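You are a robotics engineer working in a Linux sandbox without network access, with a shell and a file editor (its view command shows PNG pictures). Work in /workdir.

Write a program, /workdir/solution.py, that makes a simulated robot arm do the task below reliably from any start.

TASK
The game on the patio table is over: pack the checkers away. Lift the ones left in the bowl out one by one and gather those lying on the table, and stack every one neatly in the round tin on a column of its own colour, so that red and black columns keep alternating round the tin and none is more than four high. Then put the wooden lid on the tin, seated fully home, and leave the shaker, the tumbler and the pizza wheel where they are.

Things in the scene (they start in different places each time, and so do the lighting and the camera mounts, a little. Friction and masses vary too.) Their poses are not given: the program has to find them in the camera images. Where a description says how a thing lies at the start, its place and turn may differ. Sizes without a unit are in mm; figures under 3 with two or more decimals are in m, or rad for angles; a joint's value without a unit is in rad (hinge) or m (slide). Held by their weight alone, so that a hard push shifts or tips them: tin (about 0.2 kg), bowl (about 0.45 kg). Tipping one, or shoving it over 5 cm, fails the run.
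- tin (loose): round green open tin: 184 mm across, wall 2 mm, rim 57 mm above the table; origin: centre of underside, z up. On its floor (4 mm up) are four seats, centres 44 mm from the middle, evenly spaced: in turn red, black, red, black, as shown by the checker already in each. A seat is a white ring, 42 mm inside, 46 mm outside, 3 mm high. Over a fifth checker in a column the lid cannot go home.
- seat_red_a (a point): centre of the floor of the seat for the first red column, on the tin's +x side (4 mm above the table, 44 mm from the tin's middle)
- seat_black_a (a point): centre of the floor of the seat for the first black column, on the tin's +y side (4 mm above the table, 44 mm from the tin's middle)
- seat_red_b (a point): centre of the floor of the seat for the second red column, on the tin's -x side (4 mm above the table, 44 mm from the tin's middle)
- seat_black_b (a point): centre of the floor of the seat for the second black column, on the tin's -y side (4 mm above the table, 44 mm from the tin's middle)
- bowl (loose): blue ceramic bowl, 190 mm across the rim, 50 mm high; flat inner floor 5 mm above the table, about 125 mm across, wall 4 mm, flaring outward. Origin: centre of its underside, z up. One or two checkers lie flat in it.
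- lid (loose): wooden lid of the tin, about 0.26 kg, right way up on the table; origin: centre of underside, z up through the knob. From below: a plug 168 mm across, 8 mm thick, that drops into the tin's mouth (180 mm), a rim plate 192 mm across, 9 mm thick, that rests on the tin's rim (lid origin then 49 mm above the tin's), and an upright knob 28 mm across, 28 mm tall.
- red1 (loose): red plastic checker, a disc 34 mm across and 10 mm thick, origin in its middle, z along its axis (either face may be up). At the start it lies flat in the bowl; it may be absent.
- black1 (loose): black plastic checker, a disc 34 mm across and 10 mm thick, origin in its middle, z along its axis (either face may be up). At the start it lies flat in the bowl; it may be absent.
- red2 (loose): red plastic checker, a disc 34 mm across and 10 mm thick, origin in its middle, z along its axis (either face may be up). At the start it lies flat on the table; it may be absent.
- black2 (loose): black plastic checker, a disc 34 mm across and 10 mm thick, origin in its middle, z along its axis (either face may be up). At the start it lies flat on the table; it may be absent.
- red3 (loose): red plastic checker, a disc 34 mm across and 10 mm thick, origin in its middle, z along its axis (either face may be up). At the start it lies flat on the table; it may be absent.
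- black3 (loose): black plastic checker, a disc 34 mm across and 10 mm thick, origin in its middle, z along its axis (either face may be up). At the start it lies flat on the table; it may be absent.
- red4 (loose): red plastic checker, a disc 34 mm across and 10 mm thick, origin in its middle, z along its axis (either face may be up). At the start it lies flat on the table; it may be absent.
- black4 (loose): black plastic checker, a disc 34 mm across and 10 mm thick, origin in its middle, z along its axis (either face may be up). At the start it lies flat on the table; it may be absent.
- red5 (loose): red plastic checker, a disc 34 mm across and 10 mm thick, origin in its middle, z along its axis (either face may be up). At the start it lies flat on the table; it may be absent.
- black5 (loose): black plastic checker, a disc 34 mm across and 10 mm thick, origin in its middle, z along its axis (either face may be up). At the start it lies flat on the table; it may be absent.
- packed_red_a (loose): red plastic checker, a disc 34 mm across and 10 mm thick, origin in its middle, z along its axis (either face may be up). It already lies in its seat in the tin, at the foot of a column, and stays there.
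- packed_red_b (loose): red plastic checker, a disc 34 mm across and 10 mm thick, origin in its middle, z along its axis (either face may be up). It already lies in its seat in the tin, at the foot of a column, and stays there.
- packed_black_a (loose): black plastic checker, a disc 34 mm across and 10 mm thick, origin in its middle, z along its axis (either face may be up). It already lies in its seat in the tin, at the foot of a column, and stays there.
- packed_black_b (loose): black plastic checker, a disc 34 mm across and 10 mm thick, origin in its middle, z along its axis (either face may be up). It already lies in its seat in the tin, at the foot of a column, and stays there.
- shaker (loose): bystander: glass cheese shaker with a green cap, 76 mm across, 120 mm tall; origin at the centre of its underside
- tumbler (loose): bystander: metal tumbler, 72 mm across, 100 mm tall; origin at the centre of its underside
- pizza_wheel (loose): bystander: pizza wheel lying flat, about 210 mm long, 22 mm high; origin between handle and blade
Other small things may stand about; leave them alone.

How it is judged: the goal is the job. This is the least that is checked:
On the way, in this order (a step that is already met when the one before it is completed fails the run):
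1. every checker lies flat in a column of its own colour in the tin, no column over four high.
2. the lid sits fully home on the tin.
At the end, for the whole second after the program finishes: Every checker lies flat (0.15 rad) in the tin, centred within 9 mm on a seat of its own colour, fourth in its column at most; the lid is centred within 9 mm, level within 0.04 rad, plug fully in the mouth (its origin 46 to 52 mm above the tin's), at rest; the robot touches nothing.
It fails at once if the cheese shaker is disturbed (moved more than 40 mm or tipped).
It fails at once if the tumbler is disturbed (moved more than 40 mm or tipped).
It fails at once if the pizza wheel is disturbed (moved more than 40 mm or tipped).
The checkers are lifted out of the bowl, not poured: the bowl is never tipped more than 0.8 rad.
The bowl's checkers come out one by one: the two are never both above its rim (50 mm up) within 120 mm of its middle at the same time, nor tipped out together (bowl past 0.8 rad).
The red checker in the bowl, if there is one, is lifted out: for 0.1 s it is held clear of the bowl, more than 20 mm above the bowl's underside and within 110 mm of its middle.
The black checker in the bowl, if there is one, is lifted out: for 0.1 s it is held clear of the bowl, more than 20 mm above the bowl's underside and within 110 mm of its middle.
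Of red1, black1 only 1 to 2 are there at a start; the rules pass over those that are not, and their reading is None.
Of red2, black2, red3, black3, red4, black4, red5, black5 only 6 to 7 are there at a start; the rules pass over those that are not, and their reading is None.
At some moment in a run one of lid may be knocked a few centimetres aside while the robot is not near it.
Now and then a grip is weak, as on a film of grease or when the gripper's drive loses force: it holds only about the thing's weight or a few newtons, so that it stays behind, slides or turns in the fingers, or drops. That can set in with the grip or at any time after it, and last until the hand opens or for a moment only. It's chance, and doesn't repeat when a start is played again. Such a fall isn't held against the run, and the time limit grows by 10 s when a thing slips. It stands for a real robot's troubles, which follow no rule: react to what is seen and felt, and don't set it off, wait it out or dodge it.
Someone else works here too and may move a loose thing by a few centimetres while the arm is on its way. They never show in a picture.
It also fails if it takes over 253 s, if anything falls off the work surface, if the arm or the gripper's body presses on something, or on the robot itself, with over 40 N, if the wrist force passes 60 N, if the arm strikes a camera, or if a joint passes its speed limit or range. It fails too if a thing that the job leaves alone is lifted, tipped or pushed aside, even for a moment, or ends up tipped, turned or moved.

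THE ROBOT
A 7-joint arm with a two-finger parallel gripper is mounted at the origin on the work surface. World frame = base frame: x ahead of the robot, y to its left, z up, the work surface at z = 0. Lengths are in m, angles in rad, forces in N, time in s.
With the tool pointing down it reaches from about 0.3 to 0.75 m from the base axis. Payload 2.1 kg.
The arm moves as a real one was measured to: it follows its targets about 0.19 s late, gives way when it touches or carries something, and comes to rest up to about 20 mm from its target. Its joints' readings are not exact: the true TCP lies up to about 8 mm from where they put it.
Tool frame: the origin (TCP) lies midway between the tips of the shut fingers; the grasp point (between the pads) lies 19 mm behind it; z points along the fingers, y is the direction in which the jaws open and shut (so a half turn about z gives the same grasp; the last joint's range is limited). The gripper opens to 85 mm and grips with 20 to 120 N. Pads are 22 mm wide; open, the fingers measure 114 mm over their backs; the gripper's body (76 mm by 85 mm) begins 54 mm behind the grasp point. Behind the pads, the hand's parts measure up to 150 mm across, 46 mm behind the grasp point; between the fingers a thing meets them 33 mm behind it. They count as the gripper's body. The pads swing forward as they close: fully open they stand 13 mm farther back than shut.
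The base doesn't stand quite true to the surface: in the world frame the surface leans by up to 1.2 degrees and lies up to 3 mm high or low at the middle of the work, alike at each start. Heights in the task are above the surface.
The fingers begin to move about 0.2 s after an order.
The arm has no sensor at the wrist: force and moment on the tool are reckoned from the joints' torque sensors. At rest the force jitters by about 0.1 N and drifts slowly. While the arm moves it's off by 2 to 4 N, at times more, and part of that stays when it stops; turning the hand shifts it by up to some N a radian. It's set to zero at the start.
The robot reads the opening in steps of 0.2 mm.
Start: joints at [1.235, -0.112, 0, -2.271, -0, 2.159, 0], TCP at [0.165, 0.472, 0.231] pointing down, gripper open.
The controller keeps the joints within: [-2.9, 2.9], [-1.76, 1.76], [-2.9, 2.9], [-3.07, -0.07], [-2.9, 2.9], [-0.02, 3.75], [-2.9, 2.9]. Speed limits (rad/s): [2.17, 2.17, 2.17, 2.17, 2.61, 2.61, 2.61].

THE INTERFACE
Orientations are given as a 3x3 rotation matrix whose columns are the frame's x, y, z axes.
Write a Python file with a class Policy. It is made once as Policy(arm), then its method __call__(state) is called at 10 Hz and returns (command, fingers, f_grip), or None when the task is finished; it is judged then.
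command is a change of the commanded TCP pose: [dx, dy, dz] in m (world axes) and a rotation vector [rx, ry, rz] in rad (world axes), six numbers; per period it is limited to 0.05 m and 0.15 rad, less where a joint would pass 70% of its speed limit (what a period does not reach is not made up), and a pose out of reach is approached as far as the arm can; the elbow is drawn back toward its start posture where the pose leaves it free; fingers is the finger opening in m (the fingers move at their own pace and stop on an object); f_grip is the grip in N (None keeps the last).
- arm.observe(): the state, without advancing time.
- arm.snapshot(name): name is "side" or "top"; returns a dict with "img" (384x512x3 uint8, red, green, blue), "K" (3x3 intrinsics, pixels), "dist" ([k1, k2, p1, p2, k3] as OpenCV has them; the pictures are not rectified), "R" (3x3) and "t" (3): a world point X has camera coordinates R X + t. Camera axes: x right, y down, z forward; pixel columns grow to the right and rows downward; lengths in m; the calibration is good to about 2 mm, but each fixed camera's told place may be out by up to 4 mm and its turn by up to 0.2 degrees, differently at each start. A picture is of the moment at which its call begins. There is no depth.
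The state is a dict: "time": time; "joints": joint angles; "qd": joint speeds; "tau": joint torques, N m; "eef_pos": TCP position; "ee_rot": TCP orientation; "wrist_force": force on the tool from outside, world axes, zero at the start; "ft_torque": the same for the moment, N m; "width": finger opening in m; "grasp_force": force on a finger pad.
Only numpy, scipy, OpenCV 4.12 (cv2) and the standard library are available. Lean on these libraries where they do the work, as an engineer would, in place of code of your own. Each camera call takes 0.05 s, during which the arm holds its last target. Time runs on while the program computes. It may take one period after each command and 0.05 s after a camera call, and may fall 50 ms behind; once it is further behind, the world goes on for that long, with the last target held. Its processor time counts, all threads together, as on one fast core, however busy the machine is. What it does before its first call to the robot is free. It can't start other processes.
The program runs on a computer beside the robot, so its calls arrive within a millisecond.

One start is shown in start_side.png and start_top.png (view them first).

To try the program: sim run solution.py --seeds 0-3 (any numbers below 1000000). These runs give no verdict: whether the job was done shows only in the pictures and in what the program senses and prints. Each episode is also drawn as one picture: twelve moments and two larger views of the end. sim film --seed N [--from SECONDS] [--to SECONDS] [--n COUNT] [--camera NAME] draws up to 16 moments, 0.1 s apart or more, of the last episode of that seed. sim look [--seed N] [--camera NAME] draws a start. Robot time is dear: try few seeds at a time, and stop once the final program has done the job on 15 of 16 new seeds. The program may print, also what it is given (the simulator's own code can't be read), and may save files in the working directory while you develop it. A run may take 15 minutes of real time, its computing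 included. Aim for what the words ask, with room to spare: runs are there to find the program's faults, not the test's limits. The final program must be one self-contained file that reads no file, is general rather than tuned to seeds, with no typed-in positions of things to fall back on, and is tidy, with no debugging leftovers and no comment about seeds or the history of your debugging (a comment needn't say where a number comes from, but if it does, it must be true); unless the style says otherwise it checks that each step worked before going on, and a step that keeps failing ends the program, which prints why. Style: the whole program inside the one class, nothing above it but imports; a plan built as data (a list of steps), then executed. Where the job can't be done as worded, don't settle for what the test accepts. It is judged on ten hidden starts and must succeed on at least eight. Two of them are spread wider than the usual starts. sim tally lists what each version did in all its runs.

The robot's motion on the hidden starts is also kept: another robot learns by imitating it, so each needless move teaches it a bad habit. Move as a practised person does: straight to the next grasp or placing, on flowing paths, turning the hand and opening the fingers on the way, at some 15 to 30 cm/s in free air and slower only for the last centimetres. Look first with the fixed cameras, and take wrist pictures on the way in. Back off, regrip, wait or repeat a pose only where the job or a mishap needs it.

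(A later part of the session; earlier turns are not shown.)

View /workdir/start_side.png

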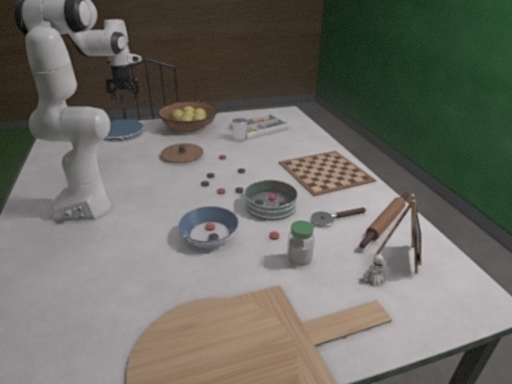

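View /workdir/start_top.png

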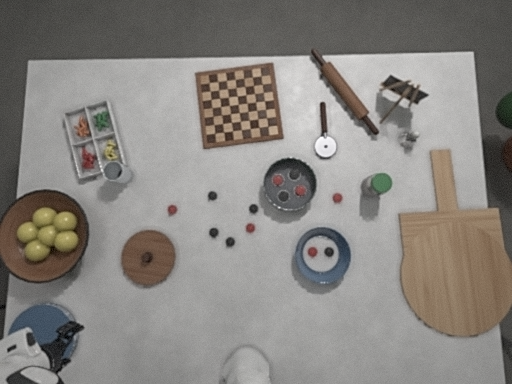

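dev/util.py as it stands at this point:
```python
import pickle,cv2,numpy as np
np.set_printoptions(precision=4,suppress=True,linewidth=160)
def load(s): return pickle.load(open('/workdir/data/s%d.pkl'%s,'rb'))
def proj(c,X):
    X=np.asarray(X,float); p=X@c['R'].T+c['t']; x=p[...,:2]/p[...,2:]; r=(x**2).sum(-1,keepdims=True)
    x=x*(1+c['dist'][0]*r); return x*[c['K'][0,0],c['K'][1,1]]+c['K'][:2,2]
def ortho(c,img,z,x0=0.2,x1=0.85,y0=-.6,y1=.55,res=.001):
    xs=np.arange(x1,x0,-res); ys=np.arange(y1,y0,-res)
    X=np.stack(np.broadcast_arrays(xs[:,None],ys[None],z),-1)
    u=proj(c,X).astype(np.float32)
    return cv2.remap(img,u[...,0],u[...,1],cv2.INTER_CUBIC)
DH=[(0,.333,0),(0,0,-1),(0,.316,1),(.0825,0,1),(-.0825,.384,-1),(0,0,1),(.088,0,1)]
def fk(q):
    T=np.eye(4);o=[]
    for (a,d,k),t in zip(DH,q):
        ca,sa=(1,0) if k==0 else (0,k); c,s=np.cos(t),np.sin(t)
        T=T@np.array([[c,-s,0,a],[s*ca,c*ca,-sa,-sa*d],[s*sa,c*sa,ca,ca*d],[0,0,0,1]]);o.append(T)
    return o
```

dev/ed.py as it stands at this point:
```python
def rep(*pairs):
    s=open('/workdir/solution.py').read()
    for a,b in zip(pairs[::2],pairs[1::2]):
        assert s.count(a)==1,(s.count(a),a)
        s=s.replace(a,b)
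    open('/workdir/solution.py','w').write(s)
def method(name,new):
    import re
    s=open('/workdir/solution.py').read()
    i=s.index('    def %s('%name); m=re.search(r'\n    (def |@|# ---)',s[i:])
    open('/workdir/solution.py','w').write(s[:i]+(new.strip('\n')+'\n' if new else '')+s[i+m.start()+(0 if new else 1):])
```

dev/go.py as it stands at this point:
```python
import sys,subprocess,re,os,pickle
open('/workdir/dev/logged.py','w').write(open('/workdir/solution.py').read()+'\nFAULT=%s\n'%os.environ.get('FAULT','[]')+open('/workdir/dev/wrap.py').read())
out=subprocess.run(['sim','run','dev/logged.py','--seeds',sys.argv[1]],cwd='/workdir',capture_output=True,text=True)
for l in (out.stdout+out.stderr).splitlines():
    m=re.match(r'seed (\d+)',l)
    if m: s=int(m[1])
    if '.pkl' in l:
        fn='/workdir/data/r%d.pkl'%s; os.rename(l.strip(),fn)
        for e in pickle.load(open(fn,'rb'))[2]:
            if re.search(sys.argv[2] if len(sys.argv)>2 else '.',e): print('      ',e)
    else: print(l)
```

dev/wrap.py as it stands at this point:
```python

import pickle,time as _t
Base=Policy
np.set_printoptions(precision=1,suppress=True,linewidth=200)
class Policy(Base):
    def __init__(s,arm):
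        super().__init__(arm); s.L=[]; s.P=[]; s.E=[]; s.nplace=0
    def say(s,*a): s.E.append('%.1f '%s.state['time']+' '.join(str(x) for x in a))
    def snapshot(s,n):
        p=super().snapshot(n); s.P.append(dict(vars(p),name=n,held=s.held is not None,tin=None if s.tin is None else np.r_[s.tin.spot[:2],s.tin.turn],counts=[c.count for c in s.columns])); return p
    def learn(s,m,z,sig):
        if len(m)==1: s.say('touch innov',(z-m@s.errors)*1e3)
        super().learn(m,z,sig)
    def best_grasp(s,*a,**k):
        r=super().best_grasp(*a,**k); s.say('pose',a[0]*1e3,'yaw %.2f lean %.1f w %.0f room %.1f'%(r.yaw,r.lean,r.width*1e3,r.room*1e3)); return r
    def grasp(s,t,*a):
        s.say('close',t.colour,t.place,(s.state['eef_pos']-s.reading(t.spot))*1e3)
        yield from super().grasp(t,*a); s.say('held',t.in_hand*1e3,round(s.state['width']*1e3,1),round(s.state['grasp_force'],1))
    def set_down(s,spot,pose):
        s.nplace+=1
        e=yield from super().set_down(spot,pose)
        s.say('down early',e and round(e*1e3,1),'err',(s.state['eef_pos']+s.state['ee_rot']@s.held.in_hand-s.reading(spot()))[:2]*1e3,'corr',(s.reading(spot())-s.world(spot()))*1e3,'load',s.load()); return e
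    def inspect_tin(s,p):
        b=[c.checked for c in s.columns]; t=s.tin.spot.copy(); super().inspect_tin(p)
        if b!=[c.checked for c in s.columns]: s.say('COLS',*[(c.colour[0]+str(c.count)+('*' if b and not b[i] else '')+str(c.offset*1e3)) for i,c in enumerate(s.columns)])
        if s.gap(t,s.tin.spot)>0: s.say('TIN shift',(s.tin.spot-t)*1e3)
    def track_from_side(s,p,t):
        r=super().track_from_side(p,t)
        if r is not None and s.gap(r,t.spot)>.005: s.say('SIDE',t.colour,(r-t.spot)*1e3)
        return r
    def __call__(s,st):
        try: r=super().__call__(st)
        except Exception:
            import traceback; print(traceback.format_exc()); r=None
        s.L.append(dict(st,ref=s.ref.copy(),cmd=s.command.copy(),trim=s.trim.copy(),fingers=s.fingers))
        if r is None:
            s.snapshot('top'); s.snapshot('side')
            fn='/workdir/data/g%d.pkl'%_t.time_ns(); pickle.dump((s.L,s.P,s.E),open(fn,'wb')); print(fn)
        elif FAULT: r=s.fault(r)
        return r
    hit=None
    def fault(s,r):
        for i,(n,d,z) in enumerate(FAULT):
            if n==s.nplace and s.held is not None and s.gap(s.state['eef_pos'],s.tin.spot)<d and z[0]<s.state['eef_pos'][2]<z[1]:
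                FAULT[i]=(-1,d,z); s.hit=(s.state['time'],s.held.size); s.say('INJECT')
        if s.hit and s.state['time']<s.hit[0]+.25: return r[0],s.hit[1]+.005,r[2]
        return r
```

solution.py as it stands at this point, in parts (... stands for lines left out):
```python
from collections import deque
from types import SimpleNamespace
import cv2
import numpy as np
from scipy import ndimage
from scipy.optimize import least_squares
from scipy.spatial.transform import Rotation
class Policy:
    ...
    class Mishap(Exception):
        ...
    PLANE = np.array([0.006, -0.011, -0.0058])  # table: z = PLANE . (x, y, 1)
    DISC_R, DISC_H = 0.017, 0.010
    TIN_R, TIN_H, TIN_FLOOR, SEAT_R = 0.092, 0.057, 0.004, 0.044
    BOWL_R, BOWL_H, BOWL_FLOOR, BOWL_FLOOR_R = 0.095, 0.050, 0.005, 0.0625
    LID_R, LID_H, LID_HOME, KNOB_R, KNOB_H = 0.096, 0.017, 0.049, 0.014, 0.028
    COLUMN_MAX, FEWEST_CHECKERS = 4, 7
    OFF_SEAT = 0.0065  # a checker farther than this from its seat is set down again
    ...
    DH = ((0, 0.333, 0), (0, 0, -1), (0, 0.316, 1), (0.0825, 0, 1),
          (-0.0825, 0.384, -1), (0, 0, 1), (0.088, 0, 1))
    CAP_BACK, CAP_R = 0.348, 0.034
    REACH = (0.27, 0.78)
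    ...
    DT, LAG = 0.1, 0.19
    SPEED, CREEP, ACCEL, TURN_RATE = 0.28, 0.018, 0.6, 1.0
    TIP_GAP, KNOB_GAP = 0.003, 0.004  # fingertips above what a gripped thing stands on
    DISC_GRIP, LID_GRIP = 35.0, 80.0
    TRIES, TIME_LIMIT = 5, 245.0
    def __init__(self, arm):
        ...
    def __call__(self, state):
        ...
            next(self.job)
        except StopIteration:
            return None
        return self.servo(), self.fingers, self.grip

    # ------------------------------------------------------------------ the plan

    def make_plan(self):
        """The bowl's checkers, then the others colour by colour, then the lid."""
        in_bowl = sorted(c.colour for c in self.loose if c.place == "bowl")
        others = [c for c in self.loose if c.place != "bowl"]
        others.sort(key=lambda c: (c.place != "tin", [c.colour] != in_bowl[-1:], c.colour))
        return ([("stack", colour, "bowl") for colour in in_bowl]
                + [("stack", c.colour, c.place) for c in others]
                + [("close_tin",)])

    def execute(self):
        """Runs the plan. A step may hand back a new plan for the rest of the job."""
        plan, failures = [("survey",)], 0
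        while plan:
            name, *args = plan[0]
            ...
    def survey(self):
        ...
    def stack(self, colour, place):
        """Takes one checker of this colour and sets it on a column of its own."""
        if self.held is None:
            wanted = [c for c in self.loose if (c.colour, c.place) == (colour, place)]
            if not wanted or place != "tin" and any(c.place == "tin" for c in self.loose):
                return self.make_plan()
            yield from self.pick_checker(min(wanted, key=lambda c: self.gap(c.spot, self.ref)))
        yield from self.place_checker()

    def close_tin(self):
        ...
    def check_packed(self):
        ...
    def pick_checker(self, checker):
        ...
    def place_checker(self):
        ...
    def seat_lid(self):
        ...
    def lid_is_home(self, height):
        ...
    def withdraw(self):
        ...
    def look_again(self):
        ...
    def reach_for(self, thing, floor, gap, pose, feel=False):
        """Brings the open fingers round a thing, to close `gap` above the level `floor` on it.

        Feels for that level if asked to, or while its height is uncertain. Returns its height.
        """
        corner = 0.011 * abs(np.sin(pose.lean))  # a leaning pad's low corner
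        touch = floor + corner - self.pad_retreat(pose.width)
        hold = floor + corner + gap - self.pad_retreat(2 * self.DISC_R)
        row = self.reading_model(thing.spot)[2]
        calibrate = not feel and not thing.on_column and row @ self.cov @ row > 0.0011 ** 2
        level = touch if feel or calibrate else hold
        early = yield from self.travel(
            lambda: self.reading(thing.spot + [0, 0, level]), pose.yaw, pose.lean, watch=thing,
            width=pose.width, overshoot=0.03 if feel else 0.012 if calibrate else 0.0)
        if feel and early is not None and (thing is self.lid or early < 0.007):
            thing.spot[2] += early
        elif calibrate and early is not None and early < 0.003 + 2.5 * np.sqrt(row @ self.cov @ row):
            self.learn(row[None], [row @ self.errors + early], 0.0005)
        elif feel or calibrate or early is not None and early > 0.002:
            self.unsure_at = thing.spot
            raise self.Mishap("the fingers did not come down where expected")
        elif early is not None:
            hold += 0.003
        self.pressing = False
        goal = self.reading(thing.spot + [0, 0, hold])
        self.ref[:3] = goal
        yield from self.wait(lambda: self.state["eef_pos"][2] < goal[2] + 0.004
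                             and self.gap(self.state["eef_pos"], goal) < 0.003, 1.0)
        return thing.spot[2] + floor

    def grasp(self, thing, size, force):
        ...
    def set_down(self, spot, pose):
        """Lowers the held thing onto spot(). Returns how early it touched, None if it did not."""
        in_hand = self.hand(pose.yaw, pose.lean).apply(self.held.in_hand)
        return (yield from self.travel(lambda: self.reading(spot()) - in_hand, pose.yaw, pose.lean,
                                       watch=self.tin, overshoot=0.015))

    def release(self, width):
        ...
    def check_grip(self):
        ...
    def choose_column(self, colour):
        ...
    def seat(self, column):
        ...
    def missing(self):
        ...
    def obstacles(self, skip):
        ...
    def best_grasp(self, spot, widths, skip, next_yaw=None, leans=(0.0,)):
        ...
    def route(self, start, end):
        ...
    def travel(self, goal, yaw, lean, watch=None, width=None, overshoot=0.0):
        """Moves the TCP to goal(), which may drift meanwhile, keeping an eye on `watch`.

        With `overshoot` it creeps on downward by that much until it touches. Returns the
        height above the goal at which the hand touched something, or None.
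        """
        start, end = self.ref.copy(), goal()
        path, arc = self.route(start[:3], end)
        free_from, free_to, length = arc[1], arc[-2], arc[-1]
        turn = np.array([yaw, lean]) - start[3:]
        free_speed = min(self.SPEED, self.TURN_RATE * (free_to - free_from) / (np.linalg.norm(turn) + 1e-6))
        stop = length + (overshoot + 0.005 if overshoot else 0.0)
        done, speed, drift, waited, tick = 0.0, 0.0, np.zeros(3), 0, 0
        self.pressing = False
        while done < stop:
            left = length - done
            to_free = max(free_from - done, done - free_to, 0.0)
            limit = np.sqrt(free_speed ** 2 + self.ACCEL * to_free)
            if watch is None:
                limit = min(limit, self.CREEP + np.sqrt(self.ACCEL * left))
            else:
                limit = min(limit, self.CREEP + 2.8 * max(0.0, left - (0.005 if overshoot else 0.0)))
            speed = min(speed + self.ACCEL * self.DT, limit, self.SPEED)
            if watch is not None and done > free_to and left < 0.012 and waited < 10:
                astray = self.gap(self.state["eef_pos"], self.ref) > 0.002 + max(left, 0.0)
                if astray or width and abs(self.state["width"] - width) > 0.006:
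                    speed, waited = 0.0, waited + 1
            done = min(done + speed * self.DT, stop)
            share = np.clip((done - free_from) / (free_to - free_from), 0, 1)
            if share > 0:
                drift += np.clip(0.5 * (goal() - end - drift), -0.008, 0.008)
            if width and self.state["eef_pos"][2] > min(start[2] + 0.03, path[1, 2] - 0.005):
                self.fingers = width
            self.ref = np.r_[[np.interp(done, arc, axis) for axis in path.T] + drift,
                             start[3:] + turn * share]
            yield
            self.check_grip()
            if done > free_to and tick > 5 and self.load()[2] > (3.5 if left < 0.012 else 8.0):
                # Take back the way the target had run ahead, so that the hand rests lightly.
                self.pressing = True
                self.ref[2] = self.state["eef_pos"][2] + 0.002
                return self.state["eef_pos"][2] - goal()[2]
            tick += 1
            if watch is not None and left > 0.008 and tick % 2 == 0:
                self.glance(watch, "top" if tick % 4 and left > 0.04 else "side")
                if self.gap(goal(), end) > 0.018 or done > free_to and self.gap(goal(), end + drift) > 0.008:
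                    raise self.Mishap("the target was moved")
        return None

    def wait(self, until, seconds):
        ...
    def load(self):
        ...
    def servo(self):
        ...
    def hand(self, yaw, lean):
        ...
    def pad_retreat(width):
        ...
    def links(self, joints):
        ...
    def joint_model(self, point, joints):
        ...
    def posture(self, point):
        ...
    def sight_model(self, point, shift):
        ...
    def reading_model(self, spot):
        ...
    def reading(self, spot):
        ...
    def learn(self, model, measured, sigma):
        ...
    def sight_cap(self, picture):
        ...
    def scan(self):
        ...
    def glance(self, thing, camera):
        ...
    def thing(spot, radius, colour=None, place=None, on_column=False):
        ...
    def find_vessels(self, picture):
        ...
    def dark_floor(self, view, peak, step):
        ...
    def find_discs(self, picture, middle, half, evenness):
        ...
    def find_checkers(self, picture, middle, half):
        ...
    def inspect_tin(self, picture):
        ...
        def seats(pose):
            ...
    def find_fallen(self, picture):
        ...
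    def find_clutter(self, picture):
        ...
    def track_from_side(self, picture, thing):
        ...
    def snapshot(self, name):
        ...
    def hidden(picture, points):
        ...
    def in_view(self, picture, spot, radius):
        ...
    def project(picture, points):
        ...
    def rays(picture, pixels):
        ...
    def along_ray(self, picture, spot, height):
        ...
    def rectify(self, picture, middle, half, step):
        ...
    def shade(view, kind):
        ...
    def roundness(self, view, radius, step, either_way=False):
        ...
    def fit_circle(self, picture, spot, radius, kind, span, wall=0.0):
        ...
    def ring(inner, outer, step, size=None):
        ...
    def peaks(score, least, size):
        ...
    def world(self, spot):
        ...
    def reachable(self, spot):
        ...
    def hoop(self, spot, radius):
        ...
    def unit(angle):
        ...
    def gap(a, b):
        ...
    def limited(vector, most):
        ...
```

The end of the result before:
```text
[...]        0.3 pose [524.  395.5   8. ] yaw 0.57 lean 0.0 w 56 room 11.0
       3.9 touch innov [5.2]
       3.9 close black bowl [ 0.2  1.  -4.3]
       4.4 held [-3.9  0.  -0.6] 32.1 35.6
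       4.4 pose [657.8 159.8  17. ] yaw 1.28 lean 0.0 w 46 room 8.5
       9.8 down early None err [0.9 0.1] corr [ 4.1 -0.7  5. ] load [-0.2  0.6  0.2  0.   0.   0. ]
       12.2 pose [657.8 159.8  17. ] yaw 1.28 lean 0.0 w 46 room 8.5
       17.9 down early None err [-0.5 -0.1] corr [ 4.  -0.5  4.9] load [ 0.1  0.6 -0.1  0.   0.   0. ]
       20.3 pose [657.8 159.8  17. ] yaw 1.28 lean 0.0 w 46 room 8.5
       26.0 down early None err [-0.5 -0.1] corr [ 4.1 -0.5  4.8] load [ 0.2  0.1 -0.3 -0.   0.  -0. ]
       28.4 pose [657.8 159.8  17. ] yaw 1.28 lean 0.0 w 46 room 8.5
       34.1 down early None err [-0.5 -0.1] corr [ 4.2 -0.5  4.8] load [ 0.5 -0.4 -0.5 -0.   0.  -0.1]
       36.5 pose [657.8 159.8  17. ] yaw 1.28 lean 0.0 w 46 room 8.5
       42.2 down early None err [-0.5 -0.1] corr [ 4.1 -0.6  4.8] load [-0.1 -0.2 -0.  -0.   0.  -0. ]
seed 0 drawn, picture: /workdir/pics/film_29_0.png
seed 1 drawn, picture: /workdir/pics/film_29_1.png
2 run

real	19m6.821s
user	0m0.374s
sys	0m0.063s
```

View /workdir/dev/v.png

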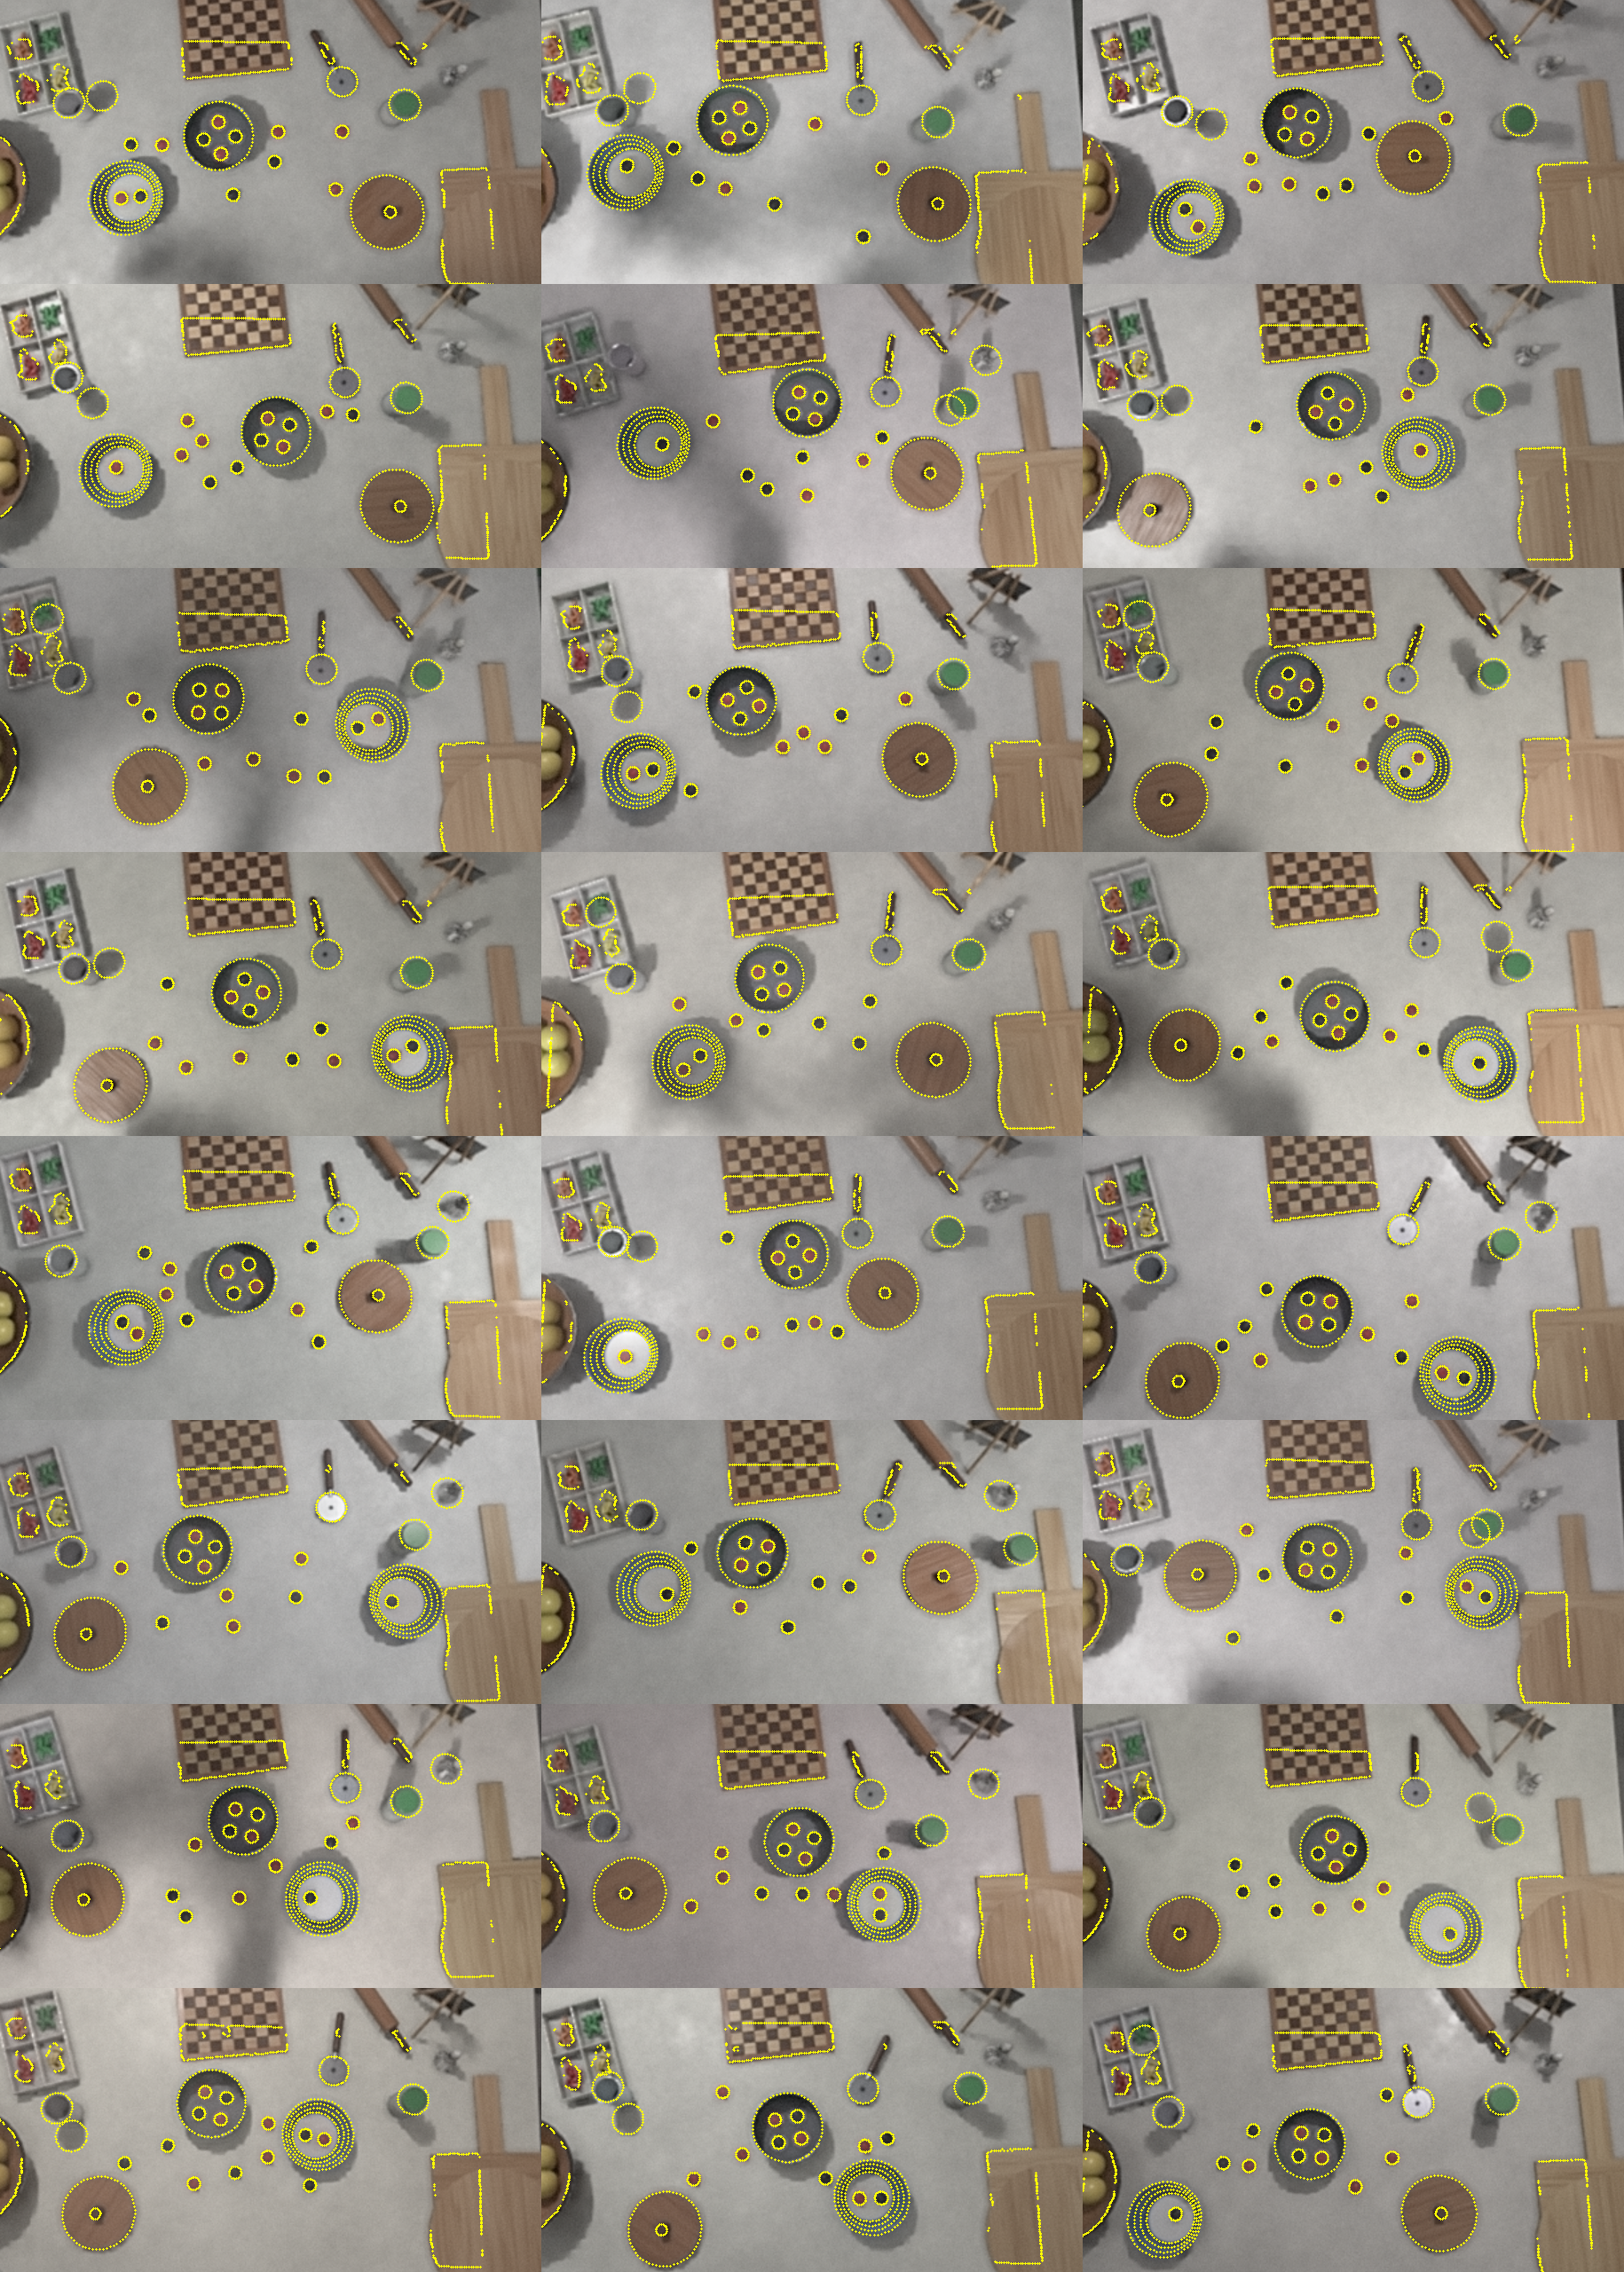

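```bash
cd /workdir/dev; cat > tr.py <<'E'
from util import *
import sys
from scipy.spatial.transform import Rotation as Ro
np.set_printoptions(precision=1,floatmode='fixed',sign=' ')
L,P,E=pickle.load(open('../data/r%s.pkl'%sys.argv[1],'rb'))
for l in L:
    if float(sys.argv[2])<=l['time']<=float(sys.argv[3]):
        print('%.2f'%l['time'],l['ref'][:3]*1e3,(l['eef_pos']-l['ref'][:3])*1e3,l['trim'][:3]*1e3,l['ee_rot'][:2,2]*1e3,'fz%.1f w%.1f g%.1f'%(l['wrist_force'][2],l['width']*1e3,l['grasp_force']))
E
python3 tr.py 1 1.5 9; python3 - <<'E'
from ed import *
rep('''        stop = length + (overshoot + 0.005 if overshoot else 0.0)
''','''        stop = length + overshoot
        path, arc = np.vstack([path, end - [0, 0, overshoot]]), np.r_[arc, stop]
''','0.012 if calibrate','0.02 if calibrate','overshoot=0.015','overshoot=0.021',
'''            if not wanted or place != "tin" and any(c.place == "tin" for c in self.loose):
                return self.make_plan()
''','''            if not wanted or place != "tin" and any(c.place == "tin" for c in self.loose):
                yield
                return self.make_plan()
''')
method('make_plan','''
    def make_plan(self):
        """Strays in the tin, the bowl's checkers, the others colour by colour, then the lid."""
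        first = sorted((c.place != "tin", c.colour, c.place) for c in self.loose if c.place in ("tin", "bowl"))
        last_colour = first[-1][1] if first else None
        rest = sorted((c.colour != last_colour, c.colour, c.place) for c in self.loose
                      if c.place not in ("tin", "bowl"))
        return [("stack", colour, place) for _, colour, place in first + rest] + [("close_tin",)]
''')
E
python3 - <<'E'
s=open('wrap.py').read()
s=s.replace("    def track_from_side","""    def scan(s):
        p=super().scan(); s.say('scan' if s.missing()==0 else 'MISSING %d'%s.missing(),*[c.colour[0]+c.place[:2] for c in s.loose]); return p
    def track_from_side""",1)
open('wrap.py','w').write(s)
E
time timeout 900 python3 go.py 0-1
```

```text
1.62 [ 442.2  412.5  228.0] [-65.1   7.9  -0.5] [ 7.3  1.7  0.3] [22.0 -5.4] fz0.1 w55.9 g0.0
1.72 [ 469.5  406.8  226.3] [-71.2   8.5   1.1] [ 7.6  2.0  0.4] [25.4 -9.8] fz-0.2 w55.9 g0.0
1.87 [ 493.6  401.8  213.7] [-61.5   6.3  14.3] [ 8.0  2.3  0.4] [ 26.6 -12.2] fz0.7 w55.9 g0.0
1.97 [ 509.3  398.5  191.0] [-56.8   5.2  36.4] [ 8.4  2.7  0.3] [ 25.6 -13.0] fz0.9 w55.9 g0.0
2.12 [ 517.9  396.8  164.4] [-33.7   0.9  56.3] [ 8.8  3.0 -0.1] [ 25.4 -11.9] fz1.2 w55.9 g0.0
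2.22 [ 522.2  395.9  136.8] [-23.5  -2.3  72.3] [ 9.0  3.5 -0.6] [ 17.1 -16.7] fz2.3 w55.9 g0.0
2.37 [ 523.8  395.5  108.9] [-9.9 -6.2 70.1] [ 9.2  4.0 -1.2] [  3.4 -24.8] fz0.3 w55.9 g0.0
2.47 [ 524.0  395.5   80.9] [-3.7 -6.8 75.6] [ 9.2  4.4 -1.6] [  0.5 -28.6] fz0.8 w55.9 g0.0
2.62 [ 524.0  395.5   56.0] [ 1.4 -6.0 63.9] [ 9.0  4.8 -2.0] [ -0.3 -33.6] fz-0.0 w55.9 g0.0
2.72 [ 524.0  395.5   38.2] [ 2.7 -4.5 59.9] [ 8.8  5.1 -2.3] [  0.0 -35.3] fz0.1 w55.9 g0.0
2.87 [ 524.0  395.5   25.3] [ 3.3 -2.4 40.0] [ 8.6  5.3 -2.6] [  0.5 -35.8] fz0.6 w55.9 g0.0
2.97 [ 524.0  395.5   16.0] [ 3.2 -2.3 31.5] [ 8.2  5.5 -2.8] [  0.2 -36.6] fz1.1 w55.9 g0.0
3.12 [ 524.0  395.5    9.3] [ 2.8 -2.5 17.4] [ 7.7  6.0 -2.6] [  0.1 -35.9] fz-0.1 w55.9 g0.0
3.22 [ 524.0  395.5    4.5] [ 2.7 -2.5 13.4] [ 7.1  6.6 -2.2] [  0.1 -34.4] fz1.0 w55.9 g0.0
3.37 [ 524.0  395.5    1.1] [ 2.3 -1.7  8.0] [ 6.4  7.0 -1.9] [  0.3 -29.8] fz0.9 w55.9 g0.0
3.47 [524.0 395.5  -1.4] [ 2.1 -0.9  6.8] [ 5.8  7.1 -1.6] [  0.6 -26.7] fz1.4 w55.9 g0.0
3.62 [524.0 395.5  -3.2] [ 1.8  0.7  4.6] [ 5.2  6.6 -1.6] [  1.2 -21.0] fz-0.1 w55.9 g0.0
3.72 [524.0 395.5  -5.0] [ 1.8  1.5  4.5] [ 4.7  6.0 -1.6] [  1.6 -17.8] fz-0.4 w55.9 g0.0
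3.82 [524.0 395.5  -6.4] [ 2.1  2.1  5.2] [ 3.9  5.3 -2.3] [  2.2 -14.6] fz2.4 w56.1 g1.9
3.92 [ 526.3  396.9    4.9] [ 0.2  1.0 -6.1] [ 3.0  4.5 -3.5] [  2.2 -11.7] fz4.5 w56.1 g2.2
4.02 [ 526.3  396.9    4.9] [ 0.6  1.4 -6.1] [ 2.1  3.5 -4.7] [ 2.5 -8.5] fz5.9 w56.1 g2.9
4.22 [ 526.3  396.9    4.9] [ 2.8  1.0 -3.7] [ 1.0  3.5 -2.4] [ 5.2 -4.4] fz3.5 w42.8 g2.4
4.32 [ 526.3  396.9    4.9] [ 4.3  0.6 -2.1] [-0.4  3.4 -2.2] [ 7.2 -2.2] fz0.5 w32.1 g34.7
4.42 [ 526.3  396.9   10.9] [ 3.6  1.2 -8.4] [-1.4  2.7 -1.6] [ 6.3 -1.6] fz1.0 w32.1 g35.6
4.52 [ 526.3  396.9   22.9] [  3.3   1.5 -20.4] [-2.4  2.3 -0.7] [ 7.1 -2.9] fz0.7 w32.1 g35.5
4.62 [ 526.3  396.9   40.9] [  2.8   2.4 -38.2] [-3.0  1.6  1.0] [ 7.7 -3.4] fz-1.1 w32.1 g34.7
4.77 [ 526.3  396.9   64.9] [  2.5   5.8 -57.1] [-3.4  0.5  3.2] [ 12.9   0.7] fz-0.6 w32.1 g34.7
4.87 [ 526.3  396.9   92.9] [  3.0   7.3 -76.1] [-3.7 -0.2  4.7] [ 15.8   2.2] fz-1.6 w32.1 g34.7
5.02 [ 530.9  388.8  117.8] [ -0.6  16.2 -73.8] [-4.0 -0.8  5.7] [ 16.3   2.9] fz0.3 w32.1 g34.7
5.12 [ 543.9  366.3  127.4] [-13.5  38.3 -60.9] [-4.2 -1.4  6.5] [ 15.7   3.5] fz-0.7 w32.1 g34.7
5.27 [ 557.8  342.2  129.9] [-25.8  57.1 -25.7] [-4.3 -2.1  7.1] [ 17.5   1.7] fz-0.1 w32.1 g34.7
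5.37 [ 571.8  318.0  130.0] [-34.6  71.8  -6.8] [-4.2 -3.2  7.0] [ 19.9   2.6] fz1.6 w32.1 g34.7
5.52 [ 585.8  293.7  130.0] [-32.0  65.0   5.4] [-4.0 -4.0  6.7] [ 19.6   2.4] fz1.1 w32.1 g34.7
5.62 [ 599.9  269.6  130.0] [-34.3  66.0   5.4] [-4.0 -4.5  6.4] [ 17.1   0.7] fz0.2 w32.1 g34.7
5.77 [ 614.0  245.5  130.0] [-31.6  54.3   2.7] [-3.9 -4.6  6.3] [11.6 -2.8] fz-0.3 w32.1 g34.7
5.87 [ 628.0  221.2  129.9] [-36.2  58.7   2.4] [-3.8 -4.6  6.2] [10.6 -3.0] fz-0.7 w32.1 g34.7
6.02 [ 641.8  197.4  125.9] [-36.4  51.8   6.4] [-3.3 -4.6  6.0] [10.1 -2.8] fz-1.2 w32.1 g34.7
6.12 [ 653.9  177.3  111.5] [-40.5  53.1  21.1] [-2.8 -4.6  5.9] [10.6 -2.0] fz-0.7 w32.1 g34.7
6.27 [ 660.7  165.8   87.3] [-33.0  34.5  45.3] [-2.0 -4.5  5.5] [13.0 -0.9] fz-0.0 w32.1 g34.7
6.37 [ 662.6  162.7   66.9] [-26.7  19.9  61.5] [-1.0 -4.3  4.8] [10.7 -1.3] fz0.6 w32.1 g34.7
6.52 [ 662.8  162.5   51.9] [-18.8  -1.1  56.4] [ 0.2 -3.7  3.6] [-4.4 -3.6] fz0.9 w32.1 g34.7
6.62 [ 662.9  162.7   41.1] [-15.3  -7.8  49.1] [ 1.5 -2.8  2.4] [-9.9 -3.7] fz0.8 w32.1 g34.7
6.77 [ 663.0  162.7   33.3] [-13.1  -8.2  29.1] [ 3.4 -1.7  1.5] [-14.7  -4.6] fz0.2 w32.1 g34.7
6.87 [ 663.0  162.8   27.7] [-12.3  -5.7  21.5] [ 5.7 -0.7  1.1] [-15.8  -5.4] fz-0.2 w32.1 g34.7
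7.02 [ 663.0  162.8   23.7] [-10.0  -2.4  12.6] [ 8.1 -0.3  0.8] [-14.1  -5.7] fz0.2 w32.1 g34.7
7.12 [ 663.0  162.8   20.8] [-8.1 -1.5 10.7] [10.0 -0.1  0.4] [-12.1  -6.1] fz0.6 w32.1 g34.7
7.27 [ 663.0  162.8   18.7] [-4.6 -0.8  7.7] [11.1  0.1 -0.3] [-8.1 -7.2] fz0.3 w32.1 g34.7
7.37 [ 663.0  162.8   16.9] [-2.7 -0.5  7.0] [11.5  0.2 -0.7] [-5.7 -7.9] fz1.4 w32.1 g34.7
7.47 [ 663.0  162.8   15.1] [-1.0 -0.3  6.3] [11.6  0.3 -1.2] [-2.9 -8.5] fz0.2 w32.1 g34.7
7.57 [ 663.0  162.8   14.8] [ 0.2 -0.2  4.1] [11.3  0.3 -1.5] [-0.6 -9.2] fz1.0 w32.1 g34.7
7.67 [ 663.0  162.8   14.8] [ 0.9 -0.1  1.6] [10.9  0.3 -1.5] [ 1.3 -9.8] fz0.5 w32.1 g34.7
7.77 [ 663.0  162.8   14.8] [ 1.1  0.0 -0.5] [10.6  0.3 -1.1] [  2.5 -10.2] fz1.8 w32.1 g34.7
7.87 [ 663.0  162.8   14.8] [ 1.3  0.1 -1.6] [10.1  0.3 -0.5] [  3.5 -10.5] fz1.7 w32.1 g34.8
7.97 [ 663.0  162.8   14.8] [ 1.6  0.2 -1.5] [ 9.5  0.2 -0.1] [  4.7 -10.6] fz1.3 w32.1 g34.7
8.07 [ 663.0  162.8   14.8] [ 1.8  0.4 -1.5] [ 8.9  0.0  0.3] [  5.5 -10.5] fz1.6 w32.1 g34.7
8.17 [ 663.0  162.8   14.8] [ 1.9  0.4 -1.4] [ 8.3 -0.1  0.7] [  6.0 -10.5] fz1.6 w32.1 g34.7
8.27 [ 663.0  162.8   14.8] [ 2.0  0.5 -1.4] [ 7.6 -0.3  1.2] [  6.3 -10.6] fz1.5 w32.1 g34.7
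8.37 [ 663.0  162.8   14.8] [ 2.0  0.5 -1.4] [ 7.0 -0.4  1.6] [  6.5 -10.6] fz1.7 w32.1 g34.7
8.47 [ 663.0  162.8   14.8] [ 2.0  0.5 -1.4] [ 6.3 -0.6  2.0] [  6.6 -10.7] fz1.6 w32.1 g34.7
8.57 [ 663.0  162.8   14.8] [ 2.1  0.5 -1.4] [ 5.6 -0.7  2.4] [  6.7 -10.7] fz1.6 w32.1 g34.7
8.67 [ 663.0  162.8   14.8] [ 2.1  0.5 -1.4] [ 5.0 -0.9  2.8] [  6.7 -10.7] fz1.7 w32.1 g34.7
8.77 [ 663.0  162.8   14.8] [ 2.1  0.5 -1.4] [ 4.3 -1.0  3.2] [  6.7 -10.7] fz1.6 w32.1 g34.7
8.87 [ 663.0  162.8   14.8] [ 2.1  0.4 -1.4] [ 3.6 -1.2  3.6] [  6.7 -10.6] fz1.9 w32.1 g34.7
8.97 [ 663.0  162.8   14.8] [ 2.1  0.4 -1.4] [ 2.9 -1.3  4.0] [  6.7 -10.5] fz1.7 w32.1 g34.7
seed 0: ran (28.62 s, 0.12 s of it while the program computed)
  peaks (forces smoothed over 0.04 s; joint_speed as a share of its limit): {'wrist_N': 24.37, 'joint_speed': 0.47}
  printed:
    4.7 s, stack black bowl: the fingers closed to 22 mm
    9.3 s, stack black tin: the fingers did not come down where expected
    13.8 s, stack black tin: the fingers did not come down where expected
    18.1 s, stack black tin: the fingers did not come down where expected
    22.7 s, stack black tin: the fingers did not come down where expected
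    27.2 s, stack black tin: the fingers did not come down where expected
    Stopping: this step failed 5 times.
       0.0 COLS r1[0. 0.] b1[0. 0.] r1[0. 0.] b1[0. 0.]
       0.0 TIN shift [ 3.6 -1.3  0. ]
       0.0 scan rta rta rta rbo rta bta bta bta bbo
       0.3 pose [440.5 265.9   8. ] yaw 1.66 lean 0.0 w 50 room 7.9
       3.7 touch innov [3.9]
       3.8 close black bowl [-1.6  0.2 -3. ]
       3.9 scan rbo bbo rta rta rta rta bta bta bta
       4.7 scan rbo bbo rta rta rta rta bta bta bta
       6.8 scan bta rta rta rta rta rbo bta bta bti
       7.0 pose [526.   56.8   7. ] yaw 0.03 lean 0.3 w 50 room -0.4
       9.3 scan bta rta bta bti rta rta rta rbo bta
       11.2 scan rta rta rta rbo rta bta bta bta bti
       11.2 pose [531.3  77.4   7. ] yaw -0.34 lean 0.3 w 44 room 0.7
       13.8 scan rta bta bta bti rta rta rta rbo bta
       15.8 TIN shift [ 6.4 -0.7  0. ]
       15.8 scan rta rta rta rbo rta bta bta bta bti
       15.8 pose [532.9  62.3   7. ] yaw -0.12 lean 0.3 w 44 room -0.0
       18.1 scan rta bta bti rta rta rbo rta bta bta
       20.1 TIN shift [ 5.4 -0.6  0. ]
       20.1 scan rta rta rta rbo rta bta bta bta bti
       20.1 pose [542.7  73.4   7. ] yaw -0.35 lean 0.3 w 44 room -0.8
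       22.7 scan rta bta bti rta rta rta rbo bta bta
       24.7 TIN shift [ 5.2 -0.1  0. ]
       24.7 scan rta rta rta rta rbo bta bta bta bti
       24.7 pose [547.1  64.4   7. ] yaw -0.36 lean 0.3 w 44 room -2.8
seed 1: stopped at 58.20 s: the program stopped with an error, or used up its computing time (58.2 s, 0.05 s of it while the program computed)
  peaks (forces smoothed over 0.04 s; joint_speed as a share of its limit): {'wrist_N': 26.94, 'joint_speed': 0.52}; upsets: ['lid knocked at 35.9 s']
  printed:
    Traceback (most recent call last):
      File "/workdir/dev/logged.py", line 1012, in __call__
Traceback (most recent call last):
  File "/workdir/dev/go.py", line 8, in <module>
    fn='/workdir/data/r%d.pkl'%s; os.rename(l.strip(),fn)
                                  ~~~~~~~~~^^^^^^^^^^^^^^
FileNotFoundError: [Errno 2] No such file or directory: "fn='/workdir/data/g%d.pkl'%_t.time_ns(); pickle.dump((s.L,s.P,s.E),open(fn,'wb')); print(fn)" -> '/workdir/data/r1.pkl'

real	1m29.395s
user	0m0.375s
sys	0m0.044s
```

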